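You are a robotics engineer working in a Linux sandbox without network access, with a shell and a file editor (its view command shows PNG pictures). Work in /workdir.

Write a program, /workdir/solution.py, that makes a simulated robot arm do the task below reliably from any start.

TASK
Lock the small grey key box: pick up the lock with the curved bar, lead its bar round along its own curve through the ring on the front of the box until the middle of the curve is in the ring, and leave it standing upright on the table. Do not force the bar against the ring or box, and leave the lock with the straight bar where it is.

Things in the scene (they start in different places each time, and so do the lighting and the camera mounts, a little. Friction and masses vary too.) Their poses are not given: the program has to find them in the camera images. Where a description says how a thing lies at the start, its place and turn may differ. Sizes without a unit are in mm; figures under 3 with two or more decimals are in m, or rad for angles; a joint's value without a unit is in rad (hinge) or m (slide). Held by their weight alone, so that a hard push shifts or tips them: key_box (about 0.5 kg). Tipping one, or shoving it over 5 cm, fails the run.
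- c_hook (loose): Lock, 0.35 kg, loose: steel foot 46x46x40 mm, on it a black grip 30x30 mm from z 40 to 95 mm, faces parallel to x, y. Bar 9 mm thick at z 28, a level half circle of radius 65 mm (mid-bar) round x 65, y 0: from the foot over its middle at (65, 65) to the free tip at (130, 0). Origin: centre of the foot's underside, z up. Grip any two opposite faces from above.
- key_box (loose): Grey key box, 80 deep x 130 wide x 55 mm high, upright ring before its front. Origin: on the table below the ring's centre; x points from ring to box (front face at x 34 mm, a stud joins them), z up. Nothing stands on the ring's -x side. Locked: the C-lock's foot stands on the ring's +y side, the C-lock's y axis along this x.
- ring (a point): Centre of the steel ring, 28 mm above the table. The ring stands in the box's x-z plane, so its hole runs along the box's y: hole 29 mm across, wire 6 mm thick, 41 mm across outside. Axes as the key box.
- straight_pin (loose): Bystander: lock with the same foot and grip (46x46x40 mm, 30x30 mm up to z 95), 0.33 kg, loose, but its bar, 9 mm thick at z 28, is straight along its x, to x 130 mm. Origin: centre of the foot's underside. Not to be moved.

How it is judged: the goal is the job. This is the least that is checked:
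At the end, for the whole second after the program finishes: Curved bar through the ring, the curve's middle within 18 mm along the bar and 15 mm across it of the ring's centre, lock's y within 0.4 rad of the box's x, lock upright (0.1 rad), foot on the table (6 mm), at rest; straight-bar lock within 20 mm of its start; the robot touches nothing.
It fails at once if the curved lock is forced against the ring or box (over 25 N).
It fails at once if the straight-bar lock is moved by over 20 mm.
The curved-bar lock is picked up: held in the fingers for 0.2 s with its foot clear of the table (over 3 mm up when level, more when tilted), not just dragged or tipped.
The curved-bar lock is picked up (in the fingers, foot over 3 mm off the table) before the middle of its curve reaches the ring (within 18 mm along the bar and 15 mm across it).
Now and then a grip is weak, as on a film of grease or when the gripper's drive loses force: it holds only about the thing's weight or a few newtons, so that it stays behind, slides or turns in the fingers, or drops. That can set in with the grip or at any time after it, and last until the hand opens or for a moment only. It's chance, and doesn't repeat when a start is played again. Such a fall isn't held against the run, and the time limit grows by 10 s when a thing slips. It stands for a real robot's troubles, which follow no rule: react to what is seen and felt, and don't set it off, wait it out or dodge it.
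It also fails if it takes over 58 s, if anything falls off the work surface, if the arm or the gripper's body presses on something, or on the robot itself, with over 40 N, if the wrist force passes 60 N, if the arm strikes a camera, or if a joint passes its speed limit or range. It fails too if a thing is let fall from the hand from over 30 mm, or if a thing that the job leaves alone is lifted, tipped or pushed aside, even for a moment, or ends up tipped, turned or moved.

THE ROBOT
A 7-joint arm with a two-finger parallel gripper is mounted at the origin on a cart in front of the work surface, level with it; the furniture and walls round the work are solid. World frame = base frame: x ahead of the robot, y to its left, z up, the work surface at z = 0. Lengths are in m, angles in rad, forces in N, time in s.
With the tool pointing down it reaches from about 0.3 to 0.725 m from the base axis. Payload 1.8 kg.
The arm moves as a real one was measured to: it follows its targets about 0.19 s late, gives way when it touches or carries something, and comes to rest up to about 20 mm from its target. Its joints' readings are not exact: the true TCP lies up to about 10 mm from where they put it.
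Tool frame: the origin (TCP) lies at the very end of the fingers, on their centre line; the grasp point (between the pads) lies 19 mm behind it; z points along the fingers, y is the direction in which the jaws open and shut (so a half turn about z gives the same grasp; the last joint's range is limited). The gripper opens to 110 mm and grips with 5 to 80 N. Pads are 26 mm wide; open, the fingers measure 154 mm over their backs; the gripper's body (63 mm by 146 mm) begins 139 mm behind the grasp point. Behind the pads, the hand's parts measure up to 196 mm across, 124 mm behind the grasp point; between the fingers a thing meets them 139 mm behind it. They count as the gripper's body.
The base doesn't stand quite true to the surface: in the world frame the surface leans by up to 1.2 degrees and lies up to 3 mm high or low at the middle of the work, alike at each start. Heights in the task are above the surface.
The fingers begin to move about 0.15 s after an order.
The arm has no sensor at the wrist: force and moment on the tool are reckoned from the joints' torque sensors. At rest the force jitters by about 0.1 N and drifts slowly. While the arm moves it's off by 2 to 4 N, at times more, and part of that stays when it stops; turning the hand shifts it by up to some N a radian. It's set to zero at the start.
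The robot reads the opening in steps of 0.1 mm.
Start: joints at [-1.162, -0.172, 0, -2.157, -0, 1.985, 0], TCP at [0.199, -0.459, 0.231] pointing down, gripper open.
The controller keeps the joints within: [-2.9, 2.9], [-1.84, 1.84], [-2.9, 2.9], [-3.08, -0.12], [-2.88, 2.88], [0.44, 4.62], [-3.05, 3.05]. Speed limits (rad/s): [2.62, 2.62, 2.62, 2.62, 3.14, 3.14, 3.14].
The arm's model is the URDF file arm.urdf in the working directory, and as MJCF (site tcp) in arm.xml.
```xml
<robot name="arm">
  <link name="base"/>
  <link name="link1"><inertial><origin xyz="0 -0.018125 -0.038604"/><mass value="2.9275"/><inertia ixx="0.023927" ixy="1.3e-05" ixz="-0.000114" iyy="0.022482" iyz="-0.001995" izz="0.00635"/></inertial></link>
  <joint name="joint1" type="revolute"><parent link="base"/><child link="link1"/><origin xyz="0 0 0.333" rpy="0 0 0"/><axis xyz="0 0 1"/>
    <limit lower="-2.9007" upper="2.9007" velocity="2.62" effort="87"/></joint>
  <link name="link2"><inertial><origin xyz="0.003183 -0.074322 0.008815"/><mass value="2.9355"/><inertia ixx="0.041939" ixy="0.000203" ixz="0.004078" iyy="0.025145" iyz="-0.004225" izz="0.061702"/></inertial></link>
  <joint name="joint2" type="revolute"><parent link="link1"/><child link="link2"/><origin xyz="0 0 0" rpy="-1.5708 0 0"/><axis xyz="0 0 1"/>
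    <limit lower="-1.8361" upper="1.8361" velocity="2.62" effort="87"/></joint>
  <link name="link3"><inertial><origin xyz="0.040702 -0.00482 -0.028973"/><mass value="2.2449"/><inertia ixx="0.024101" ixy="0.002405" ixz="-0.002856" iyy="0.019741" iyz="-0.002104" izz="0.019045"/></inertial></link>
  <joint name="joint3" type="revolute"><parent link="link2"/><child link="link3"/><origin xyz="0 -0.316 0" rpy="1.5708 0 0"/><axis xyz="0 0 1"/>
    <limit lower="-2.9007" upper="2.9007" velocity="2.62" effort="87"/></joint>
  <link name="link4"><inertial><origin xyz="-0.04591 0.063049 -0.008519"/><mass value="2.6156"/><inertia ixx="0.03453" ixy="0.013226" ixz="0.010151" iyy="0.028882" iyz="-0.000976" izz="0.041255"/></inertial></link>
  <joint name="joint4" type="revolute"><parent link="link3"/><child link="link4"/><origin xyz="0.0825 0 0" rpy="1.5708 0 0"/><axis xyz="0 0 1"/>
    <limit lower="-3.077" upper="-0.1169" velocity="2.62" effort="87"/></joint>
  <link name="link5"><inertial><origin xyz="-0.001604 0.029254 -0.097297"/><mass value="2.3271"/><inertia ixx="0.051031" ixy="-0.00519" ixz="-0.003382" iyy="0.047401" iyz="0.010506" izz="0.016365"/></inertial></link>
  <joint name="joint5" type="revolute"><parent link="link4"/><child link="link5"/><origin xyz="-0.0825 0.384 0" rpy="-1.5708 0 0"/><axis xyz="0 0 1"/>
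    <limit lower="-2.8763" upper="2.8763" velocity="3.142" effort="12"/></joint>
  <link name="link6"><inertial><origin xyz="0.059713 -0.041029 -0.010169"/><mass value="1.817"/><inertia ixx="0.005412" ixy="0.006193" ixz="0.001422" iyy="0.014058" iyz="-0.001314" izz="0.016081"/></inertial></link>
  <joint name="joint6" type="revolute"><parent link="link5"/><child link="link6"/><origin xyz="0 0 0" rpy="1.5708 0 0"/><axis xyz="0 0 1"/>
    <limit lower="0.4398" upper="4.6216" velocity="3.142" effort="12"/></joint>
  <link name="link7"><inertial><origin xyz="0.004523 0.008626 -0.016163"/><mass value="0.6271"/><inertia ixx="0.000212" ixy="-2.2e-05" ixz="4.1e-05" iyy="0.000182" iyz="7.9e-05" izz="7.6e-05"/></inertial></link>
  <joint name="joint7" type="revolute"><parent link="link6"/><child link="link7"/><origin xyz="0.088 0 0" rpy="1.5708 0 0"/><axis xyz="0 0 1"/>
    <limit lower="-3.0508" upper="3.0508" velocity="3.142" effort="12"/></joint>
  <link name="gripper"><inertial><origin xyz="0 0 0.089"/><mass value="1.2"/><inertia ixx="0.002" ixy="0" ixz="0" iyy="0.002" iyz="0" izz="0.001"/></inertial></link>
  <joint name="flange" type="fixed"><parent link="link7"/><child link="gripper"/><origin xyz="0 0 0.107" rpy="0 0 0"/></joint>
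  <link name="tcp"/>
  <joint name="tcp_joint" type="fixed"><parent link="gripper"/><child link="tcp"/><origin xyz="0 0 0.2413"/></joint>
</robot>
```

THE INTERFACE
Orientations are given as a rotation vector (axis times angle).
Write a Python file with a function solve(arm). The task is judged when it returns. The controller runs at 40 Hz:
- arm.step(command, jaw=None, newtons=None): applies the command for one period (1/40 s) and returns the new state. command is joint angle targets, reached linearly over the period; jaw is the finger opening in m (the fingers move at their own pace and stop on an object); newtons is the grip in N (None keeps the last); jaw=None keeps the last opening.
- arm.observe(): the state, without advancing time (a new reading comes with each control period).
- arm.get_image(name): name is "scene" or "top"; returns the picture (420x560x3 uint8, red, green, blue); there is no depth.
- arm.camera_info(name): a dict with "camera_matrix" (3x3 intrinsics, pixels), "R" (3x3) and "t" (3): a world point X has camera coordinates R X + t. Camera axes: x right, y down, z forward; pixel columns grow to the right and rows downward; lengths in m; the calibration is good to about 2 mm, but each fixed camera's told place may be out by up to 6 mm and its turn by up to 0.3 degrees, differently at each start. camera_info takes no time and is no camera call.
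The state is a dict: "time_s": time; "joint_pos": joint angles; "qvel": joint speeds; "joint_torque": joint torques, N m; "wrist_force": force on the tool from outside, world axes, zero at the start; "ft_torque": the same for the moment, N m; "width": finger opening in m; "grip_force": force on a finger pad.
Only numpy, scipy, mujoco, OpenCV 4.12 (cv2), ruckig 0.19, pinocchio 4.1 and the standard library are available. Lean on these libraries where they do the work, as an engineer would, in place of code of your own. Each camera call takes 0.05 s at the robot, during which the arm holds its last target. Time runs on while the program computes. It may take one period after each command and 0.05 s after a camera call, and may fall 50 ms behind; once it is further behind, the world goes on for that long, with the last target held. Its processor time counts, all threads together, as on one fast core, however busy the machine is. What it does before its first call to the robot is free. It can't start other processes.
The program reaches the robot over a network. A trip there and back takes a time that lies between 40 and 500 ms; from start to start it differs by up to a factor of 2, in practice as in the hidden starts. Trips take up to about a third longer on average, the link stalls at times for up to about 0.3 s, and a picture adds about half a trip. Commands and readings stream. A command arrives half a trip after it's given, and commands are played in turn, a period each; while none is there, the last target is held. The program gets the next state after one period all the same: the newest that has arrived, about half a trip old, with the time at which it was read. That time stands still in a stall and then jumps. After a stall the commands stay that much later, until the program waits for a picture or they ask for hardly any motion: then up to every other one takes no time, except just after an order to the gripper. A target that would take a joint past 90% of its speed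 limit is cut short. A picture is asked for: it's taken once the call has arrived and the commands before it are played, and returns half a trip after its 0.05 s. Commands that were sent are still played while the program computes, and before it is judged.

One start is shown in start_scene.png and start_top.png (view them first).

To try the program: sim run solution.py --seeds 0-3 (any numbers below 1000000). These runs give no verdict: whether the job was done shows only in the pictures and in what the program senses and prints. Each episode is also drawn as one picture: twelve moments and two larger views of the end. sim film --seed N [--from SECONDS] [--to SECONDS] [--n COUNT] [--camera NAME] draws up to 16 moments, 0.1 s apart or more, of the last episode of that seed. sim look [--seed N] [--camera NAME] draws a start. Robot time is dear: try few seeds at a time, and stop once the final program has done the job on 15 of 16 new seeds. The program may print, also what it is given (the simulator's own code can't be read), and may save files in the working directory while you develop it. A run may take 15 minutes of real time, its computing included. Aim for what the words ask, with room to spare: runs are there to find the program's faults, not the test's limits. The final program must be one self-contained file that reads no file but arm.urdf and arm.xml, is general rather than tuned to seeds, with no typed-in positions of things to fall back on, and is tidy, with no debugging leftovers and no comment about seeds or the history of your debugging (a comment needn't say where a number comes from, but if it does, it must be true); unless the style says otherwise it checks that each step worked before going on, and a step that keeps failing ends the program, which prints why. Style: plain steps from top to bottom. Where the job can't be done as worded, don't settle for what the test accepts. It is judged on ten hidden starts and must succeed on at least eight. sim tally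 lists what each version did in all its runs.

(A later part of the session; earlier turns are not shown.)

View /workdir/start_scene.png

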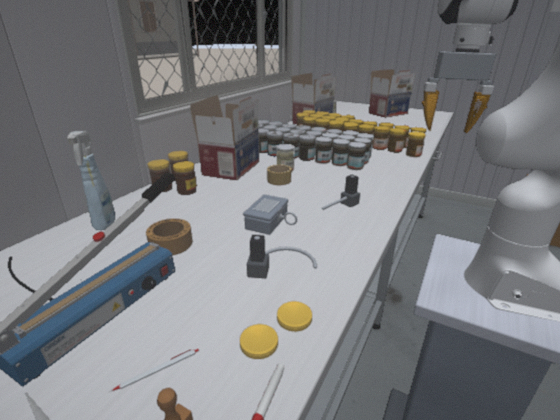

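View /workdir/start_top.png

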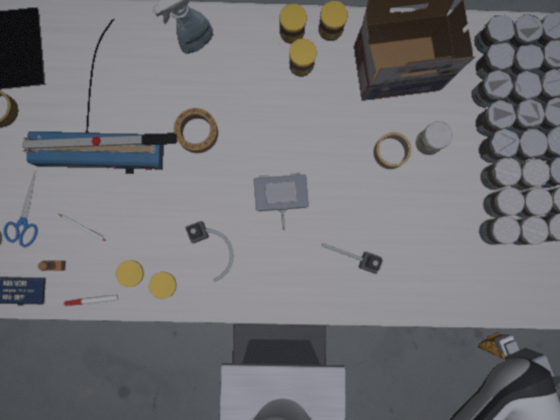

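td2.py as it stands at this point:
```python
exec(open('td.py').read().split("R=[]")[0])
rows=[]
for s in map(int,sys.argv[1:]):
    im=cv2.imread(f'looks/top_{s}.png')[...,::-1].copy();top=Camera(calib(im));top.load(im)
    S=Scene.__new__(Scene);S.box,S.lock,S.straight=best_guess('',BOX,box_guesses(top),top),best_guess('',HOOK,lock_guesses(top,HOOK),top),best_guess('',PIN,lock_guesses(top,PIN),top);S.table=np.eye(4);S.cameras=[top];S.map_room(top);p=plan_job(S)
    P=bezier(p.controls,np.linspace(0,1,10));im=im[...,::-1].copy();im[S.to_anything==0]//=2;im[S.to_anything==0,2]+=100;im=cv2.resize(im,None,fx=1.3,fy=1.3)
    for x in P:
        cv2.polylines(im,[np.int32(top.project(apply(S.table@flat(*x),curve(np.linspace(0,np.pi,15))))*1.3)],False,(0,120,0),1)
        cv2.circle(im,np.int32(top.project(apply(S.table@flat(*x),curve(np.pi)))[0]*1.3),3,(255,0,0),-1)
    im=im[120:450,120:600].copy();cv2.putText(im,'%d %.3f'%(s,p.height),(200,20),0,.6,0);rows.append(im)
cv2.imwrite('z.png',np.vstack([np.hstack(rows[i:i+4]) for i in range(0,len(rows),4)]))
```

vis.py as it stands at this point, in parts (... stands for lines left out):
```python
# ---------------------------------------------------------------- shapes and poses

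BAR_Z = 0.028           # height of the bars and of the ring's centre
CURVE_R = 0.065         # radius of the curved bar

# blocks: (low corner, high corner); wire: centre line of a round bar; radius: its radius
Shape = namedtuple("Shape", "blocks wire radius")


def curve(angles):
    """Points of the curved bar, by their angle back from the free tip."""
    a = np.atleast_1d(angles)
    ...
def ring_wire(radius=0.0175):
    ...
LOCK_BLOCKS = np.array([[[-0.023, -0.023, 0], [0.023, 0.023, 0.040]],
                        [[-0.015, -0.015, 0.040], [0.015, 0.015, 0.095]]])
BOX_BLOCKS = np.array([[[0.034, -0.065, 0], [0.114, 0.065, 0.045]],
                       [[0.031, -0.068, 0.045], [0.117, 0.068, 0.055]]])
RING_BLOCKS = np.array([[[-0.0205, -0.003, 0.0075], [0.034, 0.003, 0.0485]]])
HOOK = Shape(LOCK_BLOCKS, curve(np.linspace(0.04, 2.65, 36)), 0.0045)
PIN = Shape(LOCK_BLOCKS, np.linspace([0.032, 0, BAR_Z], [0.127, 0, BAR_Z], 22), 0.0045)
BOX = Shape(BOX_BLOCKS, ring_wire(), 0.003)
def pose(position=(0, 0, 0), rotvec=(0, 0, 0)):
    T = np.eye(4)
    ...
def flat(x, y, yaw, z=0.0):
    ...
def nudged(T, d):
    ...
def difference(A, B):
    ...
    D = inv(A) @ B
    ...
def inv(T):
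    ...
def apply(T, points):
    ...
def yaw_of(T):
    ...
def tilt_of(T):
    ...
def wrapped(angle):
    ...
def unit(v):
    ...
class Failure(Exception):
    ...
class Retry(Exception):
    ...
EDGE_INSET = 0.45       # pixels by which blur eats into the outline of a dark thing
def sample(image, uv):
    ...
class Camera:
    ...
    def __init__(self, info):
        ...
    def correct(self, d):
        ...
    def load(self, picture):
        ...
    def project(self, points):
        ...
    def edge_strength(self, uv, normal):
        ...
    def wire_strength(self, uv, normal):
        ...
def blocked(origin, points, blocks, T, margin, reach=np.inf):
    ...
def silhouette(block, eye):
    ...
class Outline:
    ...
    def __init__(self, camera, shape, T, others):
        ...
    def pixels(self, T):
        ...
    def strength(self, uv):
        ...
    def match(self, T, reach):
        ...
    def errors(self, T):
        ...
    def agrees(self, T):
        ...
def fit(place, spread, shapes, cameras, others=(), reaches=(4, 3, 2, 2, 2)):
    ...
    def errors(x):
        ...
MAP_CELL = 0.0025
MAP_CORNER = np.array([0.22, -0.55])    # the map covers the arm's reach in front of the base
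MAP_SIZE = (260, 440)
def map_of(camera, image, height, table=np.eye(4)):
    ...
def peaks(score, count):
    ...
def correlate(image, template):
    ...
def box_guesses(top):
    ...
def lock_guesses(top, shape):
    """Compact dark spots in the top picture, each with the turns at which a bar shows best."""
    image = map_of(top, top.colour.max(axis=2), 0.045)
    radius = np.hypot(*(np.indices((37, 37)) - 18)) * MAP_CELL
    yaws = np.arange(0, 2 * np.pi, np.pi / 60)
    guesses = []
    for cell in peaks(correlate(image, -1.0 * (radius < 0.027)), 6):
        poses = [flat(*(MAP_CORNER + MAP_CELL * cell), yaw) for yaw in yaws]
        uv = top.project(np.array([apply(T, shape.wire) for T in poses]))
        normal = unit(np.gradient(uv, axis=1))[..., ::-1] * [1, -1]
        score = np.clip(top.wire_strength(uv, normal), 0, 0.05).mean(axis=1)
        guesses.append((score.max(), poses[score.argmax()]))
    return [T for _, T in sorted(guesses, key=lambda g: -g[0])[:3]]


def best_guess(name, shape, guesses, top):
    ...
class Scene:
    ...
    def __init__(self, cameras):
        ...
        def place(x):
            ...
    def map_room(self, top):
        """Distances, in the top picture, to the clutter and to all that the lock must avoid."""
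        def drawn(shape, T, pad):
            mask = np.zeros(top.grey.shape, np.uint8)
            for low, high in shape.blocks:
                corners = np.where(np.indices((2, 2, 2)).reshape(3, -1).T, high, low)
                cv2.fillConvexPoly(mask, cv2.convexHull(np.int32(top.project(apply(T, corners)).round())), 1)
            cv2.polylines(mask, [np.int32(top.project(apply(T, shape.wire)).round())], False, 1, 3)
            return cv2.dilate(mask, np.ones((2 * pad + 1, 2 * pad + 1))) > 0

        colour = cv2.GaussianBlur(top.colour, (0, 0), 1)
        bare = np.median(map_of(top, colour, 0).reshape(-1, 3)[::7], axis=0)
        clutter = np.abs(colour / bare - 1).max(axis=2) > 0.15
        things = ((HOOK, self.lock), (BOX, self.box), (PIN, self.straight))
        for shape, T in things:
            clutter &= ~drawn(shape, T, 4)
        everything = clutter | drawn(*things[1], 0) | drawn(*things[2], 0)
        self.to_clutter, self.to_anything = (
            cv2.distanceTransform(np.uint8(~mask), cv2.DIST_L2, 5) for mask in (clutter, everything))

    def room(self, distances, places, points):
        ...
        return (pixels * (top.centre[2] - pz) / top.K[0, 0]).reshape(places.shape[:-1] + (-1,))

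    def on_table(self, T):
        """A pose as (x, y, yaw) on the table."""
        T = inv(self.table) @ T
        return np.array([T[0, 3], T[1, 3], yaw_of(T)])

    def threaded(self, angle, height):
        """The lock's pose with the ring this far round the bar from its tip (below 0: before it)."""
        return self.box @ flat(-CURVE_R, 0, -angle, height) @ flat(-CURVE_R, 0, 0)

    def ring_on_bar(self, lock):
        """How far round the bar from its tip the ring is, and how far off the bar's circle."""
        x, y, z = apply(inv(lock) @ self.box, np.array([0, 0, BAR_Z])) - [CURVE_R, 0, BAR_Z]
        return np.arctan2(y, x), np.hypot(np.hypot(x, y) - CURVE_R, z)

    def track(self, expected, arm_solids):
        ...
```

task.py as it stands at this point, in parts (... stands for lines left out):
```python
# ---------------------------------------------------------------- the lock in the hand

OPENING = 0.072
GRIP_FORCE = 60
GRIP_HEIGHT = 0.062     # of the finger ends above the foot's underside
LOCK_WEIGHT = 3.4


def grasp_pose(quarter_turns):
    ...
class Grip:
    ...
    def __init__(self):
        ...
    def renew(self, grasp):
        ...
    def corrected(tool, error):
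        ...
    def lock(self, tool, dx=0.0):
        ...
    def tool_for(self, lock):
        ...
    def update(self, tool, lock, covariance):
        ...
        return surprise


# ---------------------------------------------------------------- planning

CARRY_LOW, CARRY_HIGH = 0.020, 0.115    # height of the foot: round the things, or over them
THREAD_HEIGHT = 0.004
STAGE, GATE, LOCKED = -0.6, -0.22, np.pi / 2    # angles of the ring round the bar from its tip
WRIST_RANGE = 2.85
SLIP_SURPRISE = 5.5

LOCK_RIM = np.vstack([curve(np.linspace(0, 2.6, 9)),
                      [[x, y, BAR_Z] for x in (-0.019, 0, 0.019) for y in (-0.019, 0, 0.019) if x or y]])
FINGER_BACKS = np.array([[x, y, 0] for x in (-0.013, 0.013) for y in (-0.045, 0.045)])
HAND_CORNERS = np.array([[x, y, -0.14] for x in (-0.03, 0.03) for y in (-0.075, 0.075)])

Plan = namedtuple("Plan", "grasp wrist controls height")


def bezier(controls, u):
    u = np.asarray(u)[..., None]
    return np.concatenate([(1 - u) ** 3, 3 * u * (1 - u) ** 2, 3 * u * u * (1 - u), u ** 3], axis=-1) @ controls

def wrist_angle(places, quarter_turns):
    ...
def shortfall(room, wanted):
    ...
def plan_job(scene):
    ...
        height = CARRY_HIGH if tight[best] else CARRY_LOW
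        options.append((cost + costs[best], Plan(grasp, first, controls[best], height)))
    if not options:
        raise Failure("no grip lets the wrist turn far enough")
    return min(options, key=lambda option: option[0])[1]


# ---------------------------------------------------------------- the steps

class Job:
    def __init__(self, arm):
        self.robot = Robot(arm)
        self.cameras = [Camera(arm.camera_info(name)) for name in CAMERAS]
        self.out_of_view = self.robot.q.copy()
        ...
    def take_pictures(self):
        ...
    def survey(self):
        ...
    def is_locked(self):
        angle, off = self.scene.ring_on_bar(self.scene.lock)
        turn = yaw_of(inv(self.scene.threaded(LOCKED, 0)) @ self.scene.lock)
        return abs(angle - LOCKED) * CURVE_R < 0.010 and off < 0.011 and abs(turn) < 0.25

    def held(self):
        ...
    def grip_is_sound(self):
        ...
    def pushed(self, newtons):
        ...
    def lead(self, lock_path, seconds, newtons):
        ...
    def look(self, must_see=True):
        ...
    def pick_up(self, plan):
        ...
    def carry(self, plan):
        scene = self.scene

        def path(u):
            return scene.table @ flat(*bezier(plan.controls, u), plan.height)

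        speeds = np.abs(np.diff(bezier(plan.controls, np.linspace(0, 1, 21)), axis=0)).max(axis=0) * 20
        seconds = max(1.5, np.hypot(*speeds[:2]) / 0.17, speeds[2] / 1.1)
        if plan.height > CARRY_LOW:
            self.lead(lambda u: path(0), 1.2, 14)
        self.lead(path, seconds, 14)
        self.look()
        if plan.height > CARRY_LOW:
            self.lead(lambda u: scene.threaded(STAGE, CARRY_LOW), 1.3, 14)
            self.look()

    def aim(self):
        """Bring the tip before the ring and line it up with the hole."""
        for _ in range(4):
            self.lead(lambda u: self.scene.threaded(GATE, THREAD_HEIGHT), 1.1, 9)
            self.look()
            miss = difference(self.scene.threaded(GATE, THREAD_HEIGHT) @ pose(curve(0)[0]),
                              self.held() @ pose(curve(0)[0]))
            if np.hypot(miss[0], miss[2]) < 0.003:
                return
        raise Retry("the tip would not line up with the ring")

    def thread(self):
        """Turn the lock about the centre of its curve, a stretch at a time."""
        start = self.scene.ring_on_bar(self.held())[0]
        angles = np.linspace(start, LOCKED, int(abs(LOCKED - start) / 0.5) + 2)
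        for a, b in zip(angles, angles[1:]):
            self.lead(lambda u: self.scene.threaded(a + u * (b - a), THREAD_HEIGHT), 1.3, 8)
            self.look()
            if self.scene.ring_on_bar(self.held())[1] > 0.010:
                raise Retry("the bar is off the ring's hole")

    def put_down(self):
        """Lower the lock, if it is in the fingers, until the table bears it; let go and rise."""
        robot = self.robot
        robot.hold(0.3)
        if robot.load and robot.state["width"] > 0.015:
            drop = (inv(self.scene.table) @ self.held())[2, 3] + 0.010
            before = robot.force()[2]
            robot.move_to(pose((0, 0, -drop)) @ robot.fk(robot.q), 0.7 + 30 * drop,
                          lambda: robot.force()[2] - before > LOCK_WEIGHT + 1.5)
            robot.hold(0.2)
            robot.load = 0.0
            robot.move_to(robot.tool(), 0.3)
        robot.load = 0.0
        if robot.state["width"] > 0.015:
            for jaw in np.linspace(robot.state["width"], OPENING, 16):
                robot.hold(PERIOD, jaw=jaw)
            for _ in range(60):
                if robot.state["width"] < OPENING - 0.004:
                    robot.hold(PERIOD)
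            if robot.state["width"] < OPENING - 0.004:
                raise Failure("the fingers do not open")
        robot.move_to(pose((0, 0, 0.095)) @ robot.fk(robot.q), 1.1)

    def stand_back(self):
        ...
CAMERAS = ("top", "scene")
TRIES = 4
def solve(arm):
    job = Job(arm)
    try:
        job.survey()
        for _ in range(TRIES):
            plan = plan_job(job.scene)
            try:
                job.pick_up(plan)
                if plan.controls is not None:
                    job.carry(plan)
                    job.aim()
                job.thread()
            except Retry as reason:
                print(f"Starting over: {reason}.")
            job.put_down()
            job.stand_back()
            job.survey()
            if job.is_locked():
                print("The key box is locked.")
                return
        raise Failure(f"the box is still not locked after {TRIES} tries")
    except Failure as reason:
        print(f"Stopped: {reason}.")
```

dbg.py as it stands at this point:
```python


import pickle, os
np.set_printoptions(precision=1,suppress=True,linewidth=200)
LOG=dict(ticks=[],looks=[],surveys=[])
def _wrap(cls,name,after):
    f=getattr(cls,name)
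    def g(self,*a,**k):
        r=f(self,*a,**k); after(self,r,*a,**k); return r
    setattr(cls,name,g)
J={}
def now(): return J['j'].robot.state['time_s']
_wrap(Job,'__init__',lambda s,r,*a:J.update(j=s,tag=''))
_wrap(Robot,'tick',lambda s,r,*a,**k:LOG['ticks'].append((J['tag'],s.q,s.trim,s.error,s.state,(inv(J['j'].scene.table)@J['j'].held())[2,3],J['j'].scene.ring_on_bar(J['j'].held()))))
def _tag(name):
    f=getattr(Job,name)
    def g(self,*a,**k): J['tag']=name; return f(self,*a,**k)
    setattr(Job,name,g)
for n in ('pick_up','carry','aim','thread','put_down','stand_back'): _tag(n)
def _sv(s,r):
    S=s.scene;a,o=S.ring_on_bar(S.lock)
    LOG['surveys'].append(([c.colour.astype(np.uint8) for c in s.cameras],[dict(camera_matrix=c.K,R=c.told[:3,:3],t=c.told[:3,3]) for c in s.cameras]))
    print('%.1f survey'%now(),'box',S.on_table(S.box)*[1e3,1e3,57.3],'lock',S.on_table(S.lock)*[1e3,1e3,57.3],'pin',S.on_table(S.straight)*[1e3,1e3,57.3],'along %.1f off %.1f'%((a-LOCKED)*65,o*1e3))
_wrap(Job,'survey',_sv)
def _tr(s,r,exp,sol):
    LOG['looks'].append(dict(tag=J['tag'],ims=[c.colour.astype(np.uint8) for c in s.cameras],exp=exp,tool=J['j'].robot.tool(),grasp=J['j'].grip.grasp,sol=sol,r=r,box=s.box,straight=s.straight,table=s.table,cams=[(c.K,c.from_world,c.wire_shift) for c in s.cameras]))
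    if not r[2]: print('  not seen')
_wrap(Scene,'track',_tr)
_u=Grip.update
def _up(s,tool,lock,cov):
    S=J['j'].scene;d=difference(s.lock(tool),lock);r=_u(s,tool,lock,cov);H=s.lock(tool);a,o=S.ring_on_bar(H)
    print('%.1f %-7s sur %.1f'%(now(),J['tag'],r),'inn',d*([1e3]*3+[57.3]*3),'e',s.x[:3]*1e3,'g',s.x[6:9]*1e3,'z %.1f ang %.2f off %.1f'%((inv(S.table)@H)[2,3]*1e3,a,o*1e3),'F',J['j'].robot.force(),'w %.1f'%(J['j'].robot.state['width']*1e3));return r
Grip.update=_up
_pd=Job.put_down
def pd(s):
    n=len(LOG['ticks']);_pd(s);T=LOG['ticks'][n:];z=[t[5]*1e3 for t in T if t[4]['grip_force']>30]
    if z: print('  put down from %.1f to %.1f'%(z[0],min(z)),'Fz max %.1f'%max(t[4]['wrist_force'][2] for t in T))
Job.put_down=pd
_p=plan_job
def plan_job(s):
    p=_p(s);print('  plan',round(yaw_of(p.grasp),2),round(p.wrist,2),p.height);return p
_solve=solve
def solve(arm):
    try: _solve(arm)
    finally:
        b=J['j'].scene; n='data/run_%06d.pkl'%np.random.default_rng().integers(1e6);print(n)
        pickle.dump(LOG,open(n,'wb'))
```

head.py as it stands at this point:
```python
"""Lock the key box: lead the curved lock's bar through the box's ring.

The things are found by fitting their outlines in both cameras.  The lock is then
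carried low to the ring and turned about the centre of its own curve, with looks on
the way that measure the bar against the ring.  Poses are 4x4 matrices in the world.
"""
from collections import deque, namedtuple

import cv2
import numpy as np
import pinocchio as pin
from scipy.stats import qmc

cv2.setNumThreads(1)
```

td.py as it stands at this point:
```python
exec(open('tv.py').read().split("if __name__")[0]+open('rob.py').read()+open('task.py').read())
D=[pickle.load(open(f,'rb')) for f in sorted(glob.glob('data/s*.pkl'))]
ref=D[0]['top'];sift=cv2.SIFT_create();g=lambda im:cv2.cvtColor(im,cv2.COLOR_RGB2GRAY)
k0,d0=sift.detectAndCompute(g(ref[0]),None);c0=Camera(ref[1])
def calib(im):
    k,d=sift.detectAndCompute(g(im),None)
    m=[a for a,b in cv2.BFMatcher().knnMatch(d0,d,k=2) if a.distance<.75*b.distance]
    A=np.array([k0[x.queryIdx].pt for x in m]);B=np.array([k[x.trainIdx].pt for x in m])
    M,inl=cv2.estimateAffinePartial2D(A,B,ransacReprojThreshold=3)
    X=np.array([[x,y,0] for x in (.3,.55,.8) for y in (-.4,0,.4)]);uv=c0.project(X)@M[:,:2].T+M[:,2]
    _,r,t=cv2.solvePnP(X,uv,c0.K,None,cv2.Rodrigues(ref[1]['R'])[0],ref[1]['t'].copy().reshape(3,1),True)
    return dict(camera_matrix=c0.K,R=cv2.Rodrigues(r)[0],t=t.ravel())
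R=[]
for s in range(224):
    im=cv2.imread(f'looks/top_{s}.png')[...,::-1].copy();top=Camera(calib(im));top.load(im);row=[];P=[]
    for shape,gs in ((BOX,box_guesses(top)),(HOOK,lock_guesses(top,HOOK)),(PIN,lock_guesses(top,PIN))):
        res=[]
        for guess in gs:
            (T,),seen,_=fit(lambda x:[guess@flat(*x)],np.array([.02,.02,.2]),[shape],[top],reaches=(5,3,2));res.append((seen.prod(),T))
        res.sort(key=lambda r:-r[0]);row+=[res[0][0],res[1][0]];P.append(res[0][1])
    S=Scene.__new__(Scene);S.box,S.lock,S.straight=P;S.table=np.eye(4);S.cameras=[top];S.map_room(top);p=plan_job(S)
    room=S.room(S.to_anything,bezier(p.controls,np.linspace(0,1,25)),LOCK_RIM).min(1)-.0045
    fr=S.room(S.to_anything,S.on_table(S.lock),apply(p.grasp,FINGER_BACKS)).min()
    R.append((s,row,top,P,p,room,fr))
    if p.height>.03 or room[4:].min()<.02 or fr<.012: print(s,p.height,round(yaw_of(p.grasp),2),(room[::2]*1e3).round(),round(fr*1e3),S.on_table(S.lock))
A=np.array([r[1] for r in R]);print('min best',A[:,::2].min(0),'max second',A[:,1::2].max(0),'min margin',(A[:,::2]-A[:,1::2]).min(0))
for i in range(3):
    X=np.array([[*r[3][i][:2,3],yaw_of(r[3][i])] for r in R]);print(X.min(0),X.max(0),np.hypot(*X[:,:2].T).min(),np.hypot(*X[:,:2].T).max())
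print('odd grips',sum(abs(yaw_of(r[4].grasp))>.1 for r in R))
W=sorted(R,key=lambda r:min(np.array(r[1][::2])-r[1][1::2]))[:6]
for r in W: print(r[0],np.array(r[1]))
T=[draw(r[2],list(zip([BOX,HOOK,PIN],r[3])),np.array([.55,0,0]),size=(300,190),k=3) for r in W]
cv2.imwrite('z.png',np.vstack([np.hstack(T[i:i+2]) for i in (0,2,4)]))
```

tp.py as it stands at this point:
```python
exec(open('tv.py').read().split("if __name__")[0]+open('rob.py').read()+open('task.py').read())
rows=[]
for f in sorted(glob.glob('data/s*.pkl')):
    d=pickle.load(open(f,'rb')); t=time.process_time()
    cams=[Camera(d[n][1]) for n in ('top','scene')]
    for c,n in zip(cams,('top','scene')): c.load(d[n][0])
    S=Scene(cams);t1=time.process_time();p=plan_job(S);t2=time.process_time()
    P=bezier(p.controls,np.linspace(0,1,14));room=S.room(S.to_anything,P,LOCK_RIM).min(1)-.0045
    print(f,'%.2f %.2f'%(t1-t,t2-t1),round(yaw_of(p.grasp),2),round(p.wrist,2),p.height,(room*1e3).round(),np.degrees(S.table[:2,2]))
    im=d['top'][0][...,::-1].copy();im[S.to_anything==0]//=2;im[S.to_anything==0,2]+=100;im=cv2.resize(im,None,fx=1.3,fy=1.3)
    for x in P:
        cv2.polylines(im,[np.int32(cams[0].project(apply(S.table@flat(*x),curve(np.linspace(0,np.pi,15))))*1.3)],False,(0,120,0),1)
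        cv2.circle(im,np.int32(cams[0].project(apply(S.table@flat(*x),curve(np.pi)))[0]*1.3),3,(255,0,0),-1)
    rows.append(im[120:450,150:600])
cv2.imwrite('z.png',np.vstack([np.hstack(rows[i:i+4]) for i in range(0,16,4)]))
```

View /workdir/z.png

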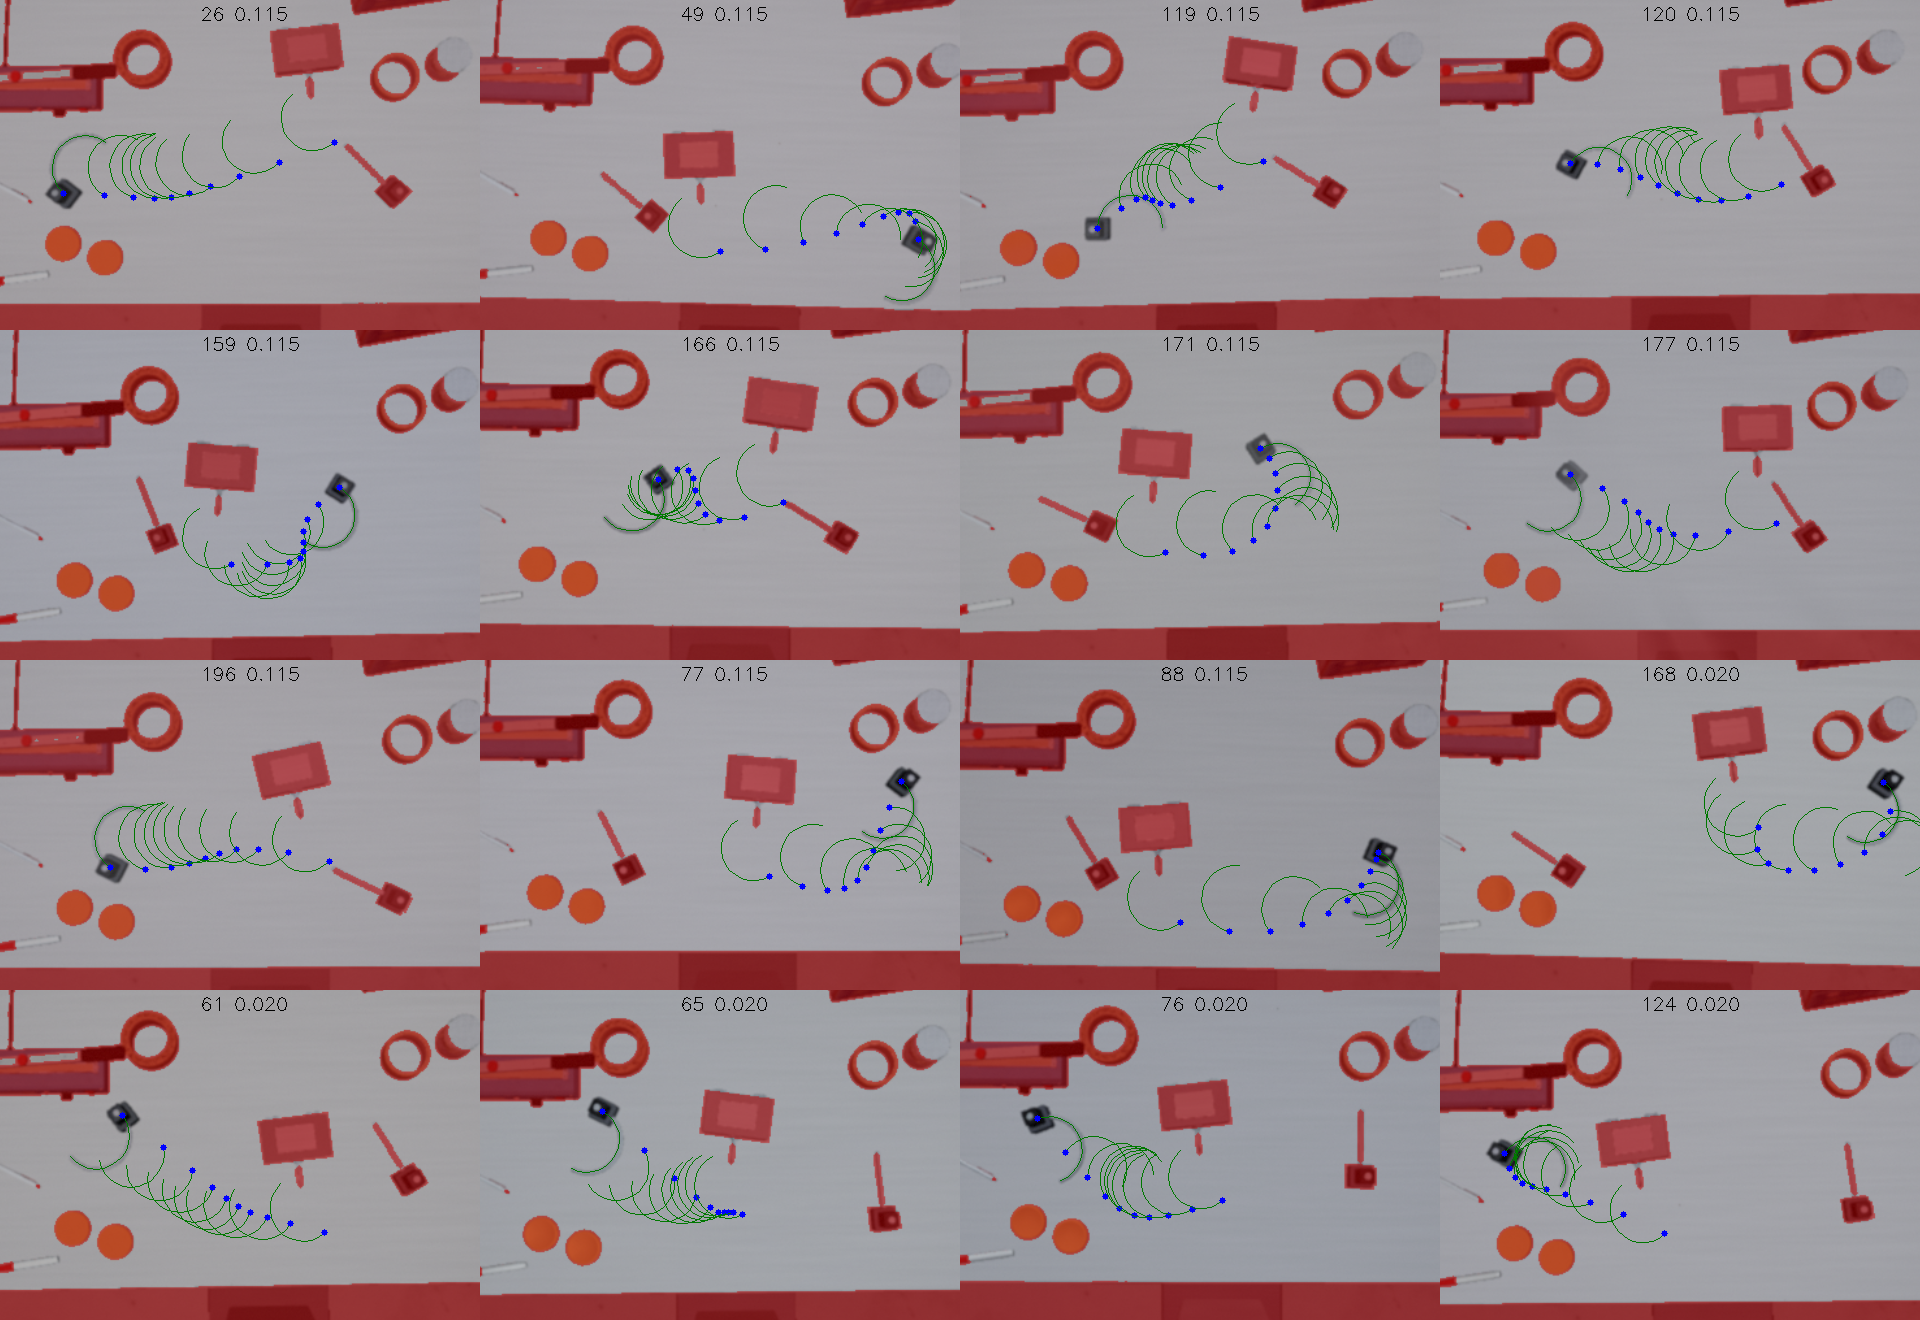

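```bash
cd /workdir; python - <<'E'
s=open('vis.py').read()
s=s.replace("""-1.0 * (radius < 0.027)), 6):""","""-1.0 * (radius < 0.027)), 8):""")
s=s.replace("""        guesses.append((score.max(), poses[score.argmax()]))
    return [T for _, T in sorted(guesses, key=lambda g: -g[0])[:3]]
""","""        guesses.append(poses[score.argmax()])
    return guesses
""").replace("each with the turns at which","each with the turn at which")
s=s.replace("""        everything = clutter | drawn(*things[1], 0) | drawn(*things[2], 0)
        self.to_clutter, self.to_anything = (
            cv2.distanceTransform(np.uint8(~mask), cv2.DIST_L2, 5) for mask in (clutter, everything))
""","""        bystanders = clutter | drawn(PIN, self.straight, 0)
        self.to_clutter, self.to_bystanders, self.to_anything = (
            cv2.distanceTransform(np.uint8(~mask), cv2.DIST_L2, 5)
            for mask in (clutter, bystanders, bystanders | drawn(BOX, self.box, 0)))
""").replace("""        things = ((HOOK, self.lock), (BOX, self.box), (PIN, self.straight))
        for shape, T in things:""","""        for shape, T in ((HOOK, self.lock), (BOX, self.box), (PIN, self.straight)):""")
s=s.replace('"""Distances, in the top picture, to the clutter and to all that the lock must avoid."""','"""Distances in the top picture: to the clutter, to that or the straight lock, and to the box too."""')
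a=s.index("    def threaded");b=s.index("    def ring_on_bar")
s=s[:a]+'''    def threaded(self, angle, slants, height=0.0):
        """The lock's pose with the ring this far round the bar from its tip (below 0: before it).

        slants: by how much the bar is off square to the ring as it enters, and at the end.
        """
        slant = np.interp(angle, (0, LOCKED), slants)
        return self.box @ flat(0, 0, slant, height) @ flat(-CURVE_R, 0, -angle) @ flat(-CURVE_R, 0, 0)

'''+s[b:]
s=s.replace("""CURVE_R = 0.065         # radius of the curved bar
""","""CURVE_R = 0.065         # radius of the curved bar
LOCKED = np.pi / 2      # angle round the curve from the tip to its middle
""")
open('vis.py','w').write(s)

s=open('task.py').read()
s=s.replace("OPENING = 0.072","OPENING = 0.070")
s=s.replace("STAGE, GATE, LOCKED = -0.6, -0.22, np.pi / 2    # angles of the ring round the bar from its tip","STAGE, GATE = -0.6, -0.22               # stops before the ring, as angles round the curve")
s=s.replace("HAND_CORNERS = np.array([[x, y, -0.14] for x in (-0.03, 0.03) for y in (-0.075, 0.075)])","HAND_CORNERS = np.array([[x, y, -0.14] for x in (-0.03, 0, 0.03) for y in (-0.078, 0.078)])")
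s=s.replace('"grasp wrist controls height"','"grasp wrist slants controls height"')
a=s.index("def plan_job");b=s.index("# ---------------------------------------------------------------- the steps")
s=s[:a]+'''def choose_slants(scene):
    """Square through the ring if there is room, else aslant, to swing clear of what stands near."""
    def cost(slants):
        places = np.array([scene.on_table(scene.threaded(a, slants)) for a in np.linspace(STAGE, LOCKED, 12)])
        room = scene.room(scene.to_bystanders, places, LOCK_RIM) - HOOK.radius
        wanted = np.linspace(0.035, 0.02, len(places))
        return shortfall(room, wanted).max() + shortfall(room, wanted).mean() + np.square(slants) @ [1, 3]

    return min(itertools.product(np.linspace(-0.45, 0.45, 7), np.linspace(-0.27, 0.27, 7)), key=cost)


def find_way(scene, start, goal, turns):
    """A short, roomy Bezier path for the lock. Returns its cost, control points and height."""
    u = np.linspace(0, 1, 33)
    grasp = grasp_pose(turns)
    first = wrist_angle(start, turns)
    # The lock's place grows less sure on the way, and so does the room it needs.
    ends = scene.room(scene.to_anything, np.array([start, goal]), LOCK_RIM).min(axis=1) - HOOK.radius - 0.003
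    needed = np.interp(u, (0, 0.3, 0.85, 1), (min(ends[0], 0.006), 0.018, 0.018, min(ends[1], 0.018)))
    detours = qmc.Halton(6, scramble=False).random(300).reshape(-1, 2, 3) * 2 - 1
    detours[0] = 0
    best = np.linspace(start, goal, 4)
    for scale in (1, 0.6, 0.35, 0.2):
        controls = np.tile(best, (len(detours), 1, 1))
        controls[:, 1:3] += scale * detours * [0.2, 0.2, 2.0]
        paths = bezier(controls, u)
        wrist = wrist_angle(paths, turns) - first + wrapped(first)
        reach = np.hypot(paths[:, 1:-1, 0], paths[:, 1:-1, 1])
        barred = (np.abs(wrist).max(axis=1) > WRIST_RANGE) | (reach.min(axis=1) < 0.3) | (reach.max(axis=1) > 0.73)
        room = scene.room(scene.to_anything, paths, LOCK_RIM) - HOOK.radius
        tight = (room.min(axis=2) < needed).any(axis=1)
        headroom = scene.room(scene.to_clutter, paths, apply(grasp, HAND_CORNERS))
        length = np.linalg.norm(np.diff(paths, axis=1) * [1, 1, 0.08], axis=2).sum(axis=1)
        costs = (3 * length + 3 * shortfall(room, 0.04).mean(axis=1) + shortfall(headroom, 0.02).mean(axis=1)
                 + 20 * tight + 1e6 * barred)
        k = costs.argmin()
        best = controls[k]
    return costs[k], best, CARRY_HIGH if tight[k] else CARRY_LOW


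def plan_job(scene):
    """Choose the faces to grip and, unless the bar is in the ring already, the way to carry it."""
    slants = choose_slants(scene)
    angle, off = scene.ring_on_bar(scene.lock)
    in_ring = off < 0.012 and GATE / 2 < angle < 2.7
    start = scene.on_table(scene.lock)
    stage = start if in_ring else scene.on_table(scene.threaded(STAGE, slants))
    end = scene.on_table(scene.threaded(LOCKED, slants))
    end[2] = stage[2] + wrapped(end[2] - stage[2])

    options = []
    for turns in range(4):
        grasp = grasp_pose(turns)
        first, staged = wrapped(wrist_angle(start, turns)), wrapped(wrist_angle(stage, turns))
        last = staged + wrist_angle(end, turns) - wrist_angle(stage, turns)
        if np.abs([first, staged, last]).max() > WRIST_RANGE:
            continue
        fingers = scene.room(scene.to_anything, np.array([start, end]), apply(grasp, FINGER_BACKS))
        headroom = scene.room(scene.to_clutter, start, apply(grasp, HAND_CORNERS))
        cost = 3 * shortfall(fingers, 0.015).sum() + shortfall(headroom, 0.015)
        cost += 0.3 * (turns % 2)       # with the jaws across the lock the hand hides less of the bar
        if in_ring:
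            options.append((cost, Plan(grasp, first, slants, None, THREAD_HEIGHT)))
            continue
        goal = stage.copy()
        goal[2] += (wrist_angle(stage, turns) - staged) - (wrist_angle(start, turns) - first)
        way_cost, controls, height = find_way(scene, start, goal, turns)
        options.append((cost + way_cost, Plan(grasp, first, slants, controls, height)))
    if not options:
        raise Failure("no grip lets the wrist turn far enough")
    return min(options, key=lambda option: option[0])[1]


'''+s[b:]
s=s.replace("""        turn = yaw_of(inv(self.scene.threaded(LOCKED, 0)) @ self.scene.lock)
        return abs(angle - LOCKED) * CURVE_R < 0.010 and off < 0.011 and abs(turn) < 0.25""","""        turn = yaw_of(inv(self.scene.threaded(LOCKED, (0, 0))) @ self.scene.lock)
        return abs(angle - LOCKED) * CURVE_R < 0.010 and off < 0.011 and abs(turn) < 0.35""")
s=s.replace("scene.threaded(STAGE, CARRY_LOW)","scene.threaded(STAGE, plan.slants, CARRY_LOW)")
s=s.replace("def aim(self):","def aim(self, plan):").replace("def thread(self):","def thread(self, plan):").replace("job.aim()","job.aim(plan)").replace("job.thread()","job.thread(plan)")
s=s.replace("""            self.lead(lambda u: self.scene.threaded(GATE, THREAD_HEIGHT), 1.1, 9)
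            self.look()
            miss = difference(self.scene.threaded(GATE, THREAD_HEIGHT) @ pose(curve(0)[0]),
                              self.held() @ pose(curve(0)[0]))
""","""            self.lead(lambda u: self.scene.threaded(GATE, plan.slants, THREAD_HEIGHT), 1.1, 9)
            self.look()
            tip = pose(curve(0)[0])
            miss = difference(self.scene.threaded(GATE, plan.slants, THREAD_HEIGHT) @ tip, self.held() @ tip)
""")
s=s.replace("self.scene.threaded(a + u * (b - a), THREAD_HEIGHT)","self.scene.threaded(a + u * (b - a), plan.slants, THREAD_HEIGHT)")
s=s.replace("""            drop = (inv(self.scene.table) @ self.held())[2, 3] + 0.010
            before = robot.force()[2]
            robot.move_to(pose((0, 0, -drop)) @ robot.fk(robot.q), 0.7 + 30 * drop,
                          lambda: robot.force()[2] - before > LOCK_WEIGHT + 1.5)
            robot.hold(0.2)
            robot.load = 0.0
            robot.move_to(robot.tool(), 0.3)
""","""            drop = (inv(self.scene.table) @ self.held())[2, 3] + 0.005
            before, trim = robot.force()[2], robot.trim
            robot.move_to(pose((0, 0, -drop)) @ robot.fk(robot.q), 0.9 + 30 * drop,
                          lambda: robot.force()[2] - before > LOCK_WEIGHT)
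            robot.hold(0.2)
            robot.load, robot.trim = 0.0, trim
            robot.move_to(robot.tool(), 0.2)
""")
open('task.py','w').write(s)
s=open('head.py').read().replace("from collections","import itertools\nfrom collections");open('head.py','w').write(s)
s=open('td.py').read()
s=s.replace("    if p.height>.03 or","""    sw=S.room(S.to_bystanders,np.array([S.on_table(S.threaded(a,p.slants)) for a in np.linspace(STAGE,LOCKED,8)]),LOCK_RIM).min(1)-.0045
    if any(np.abs(p.slants)>.01): print('  slant',s,p.slants,(sw*1e3).round(),round(yaw_of(p.grasp),2))
    if p.height>.03 or""").replace("print('  slant',s,p.slants","print('  slant',s,np.round(p.slants,2)")
open('td.py','w').write(s)
s=open('dbg.py').read().replace("round(p.wrist,2),p.height","round(p.wrist,2),p.height,'slants %.2f %.2f'%p.slants");open('dbg.py','w').write(s)
E
OMP_NUM_THREADS=1 python td.py;OMP_NUM_THREADS=1 python tp.py | cut -c1-40 | head -5;  python td2.py 26 49 119 120 159 166 171 177 196 77 88 168 61 65 76 124
```

View /workdir/z.png

```text
  slant 16 [0.3  0.18] [49. 50. 49. 48. 46. 33. 22. 21.] 0.0
  slant 26 [-0.45  0.  ] [49. 71. 85. 90. 85. 73. 68. 54.] 1.57
26 0.02 1.57 [ 34.  39.  58.  64.  65.  67.  71.  78.  84.  95. 111.  88.  17.] 21 [ 0.48  0.4  -0.69]
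  slant 34 [-0.15  0.  ] [ 42.  67.  83.  95. 105.  86.  67.  49.] 0.0
  slant 45 [-0.3  -0.09] [82. 79. 72. 51. 33. 23. 21. 19.] 1.57
  slant 47 [0.15 0.09] [47. 47. 47. 46. 45. 44. 26. 23.] 0.0
  slant 49 [0.45 0.27] [25. 25. 25. 23. 21. 20. 17.  9.] 1.57
  slant 59 [-0.45 -0.27] [75. 54. 34. 20. 19. 17. 15. 14.] 0.0
61 0.02 0.0 [31. 90. 95. 60. 41. 41. 46. 48. 53. 52. 42. 38. 26.] 4 [0.6  0.3  2.22]
  slant 66 [-0.45 -0.27] [72. 87. 87. 67. 48. 29. 17. 16.] 0.0
76 0.02 1.57 [28. 53. 40. 49. 56. 70. 80. 80. 79. 67. 55. 45. 27.] 5 [ 0.58  0.39 -2.78]
77 0.115 1.57 [ 48.  53.  70.  94. 105.  94.  66.  59.  81.  95.  84.  56.  26.] 51 [ 0.6  -0.32  2.47]
  slant 78 [-0.    0.18] [35. 35. 35. 37. 38. 34. 22. 26.] 0.0
  slant 88 [0.3  0.09] [39. 39. 39. 37. 35. 33. 30. 26.] 1.57
  slant 103 [-0.3  -0.27] [69. 84. 81. 61. 41. 26. 22. 21.] 1.57
114 0.02 1.57 [38. 92. 83. 73. 56. 44. 41. 48. 49. 56. 54. 46. 25.] 11 [ 0.63  0.22 -3.06]
  slant 116 [0.15 0.18] [41. 40. 40. 41. 41. 41. 33. 20.] 0.0
  slant 119 [-0.3  0. ] [34. 52. 67. 76. 83. 66. 50. 34.] 0.0
  slant 120 [-0.45 -0.27] [72. 62. 42. 25. 17. 15. 14. 12.] 0.0
  slant 127 [-0.15  0.  ] [43. 59. 78. 87. 76. 64. 45. 29.] 0.0
  slant 131 [-0.15  0.  ] [88. 91. 71. 51. 34. 23. 22. 21.] 0.0
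  slant 134 [-0.15  0.  ] [46. 67. 82. 94. 88. 69. 50. 33.] 0.0
  slant 139 [-0.    0.09] [41. 41. 41. 42. 43. 39. 24. 27.] 0.0
  slant 154 [0.15 0.  ] [51. 51. 51. 49. 47. 32. 23. 20.] 0.0
  slant 159 [0.45 0.27] [37. 37. 37. 34. 32. 30. 11.  5.] 0.0
159 0.02 0.0 [127. 134. 132. 125. 115. 104.  96.  90.  84.  82.  76.  42.  20.] 128 [ 0.55 -0.13  2.56]
160 0.02 1.57 [31. 53. 48. 43. 55. 66. 67. 62. 50. 43. 40. 39. 27.] 11 [ 0.57  0.41 -2.73]
  slant 166 [-0.45  0.  ] [33. 51. 66. 72. 77. 75. 61. 48.] 0.0
166 0.02 0.0 [ 84.  94. 100. 102. 102. 102. 103. 108. 119. 135. 112.  86.  19.] 101 [0.55 0.17 2.21]
  slant 169 [0.15 0.18] [40. 40. 40. 41. 42. 34. 22. 21.] 0.0
  slant 171 [0.45 0.27] [25. 25. 25. 23. 20. 18. 11. -4.] 0.0
  slant 177 [-0.3   0.27] [37. 55. 41. 24. 14. 14. 20. 24.] -1.57
  slant 191 [-0.   -0.18] [60. 75. 80. 62. 42. 25. 24. 26.] 1.57
  slant 196 [-0.45  0.  ] [32. 56. 73. 78. 84. 89. 81. 67.] 0.0
  slant 199 [0.15 0.18] [42. 42. 42. 42. 42. 31. 21. 24.] 0.0
min best [0.64 0.67 0.78] max second [0.35 0.31 0.62] min margin [0.47 0.45 0.38]
[ 0.46 -0.12 -0.24] [0.72 0.16 0.25] 0.47181703731933294 0.7164660543145089
[ 0.32 -0.39 -3.12] [0.65 0.46 3.13] 0.41459178987559137 0.7104863454042017
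[ 0.38 -0.33 -0.24] [0.52 0.32 1.34] 0.44996562325460676 0.6052384375567065
odd grips 60
52 [0.93 0.   1.   0.25 1.   0.62]
141 [0.98 0.   0.67 0.21 1.   0.24]
76 [0.96 0.24 0.98 0.13 0.93 0.46]
151 [0.75 0.28 1.   0.16 0.93 0.12]
74 [0.91 0.   1.   0.2  0.79 0.29]
150 [0.96 0.   0.94 0.16 1.   0.48]
data/s0.pkl 0.36 0.16 0.0 0.96 0.02 [110
data/s1.pkl 0.34 0.15 0.0 0.02 0.02 [27.
data/s11.pkl 0.34 0.08 0.0 -1.76 0.02 [6
data/s13.pkl 0.34 0.15 0.0 -2.48 0.02 [ 
data/s14.pkl 0.34 0.15 0.0 -1.42 0.02 [5
```

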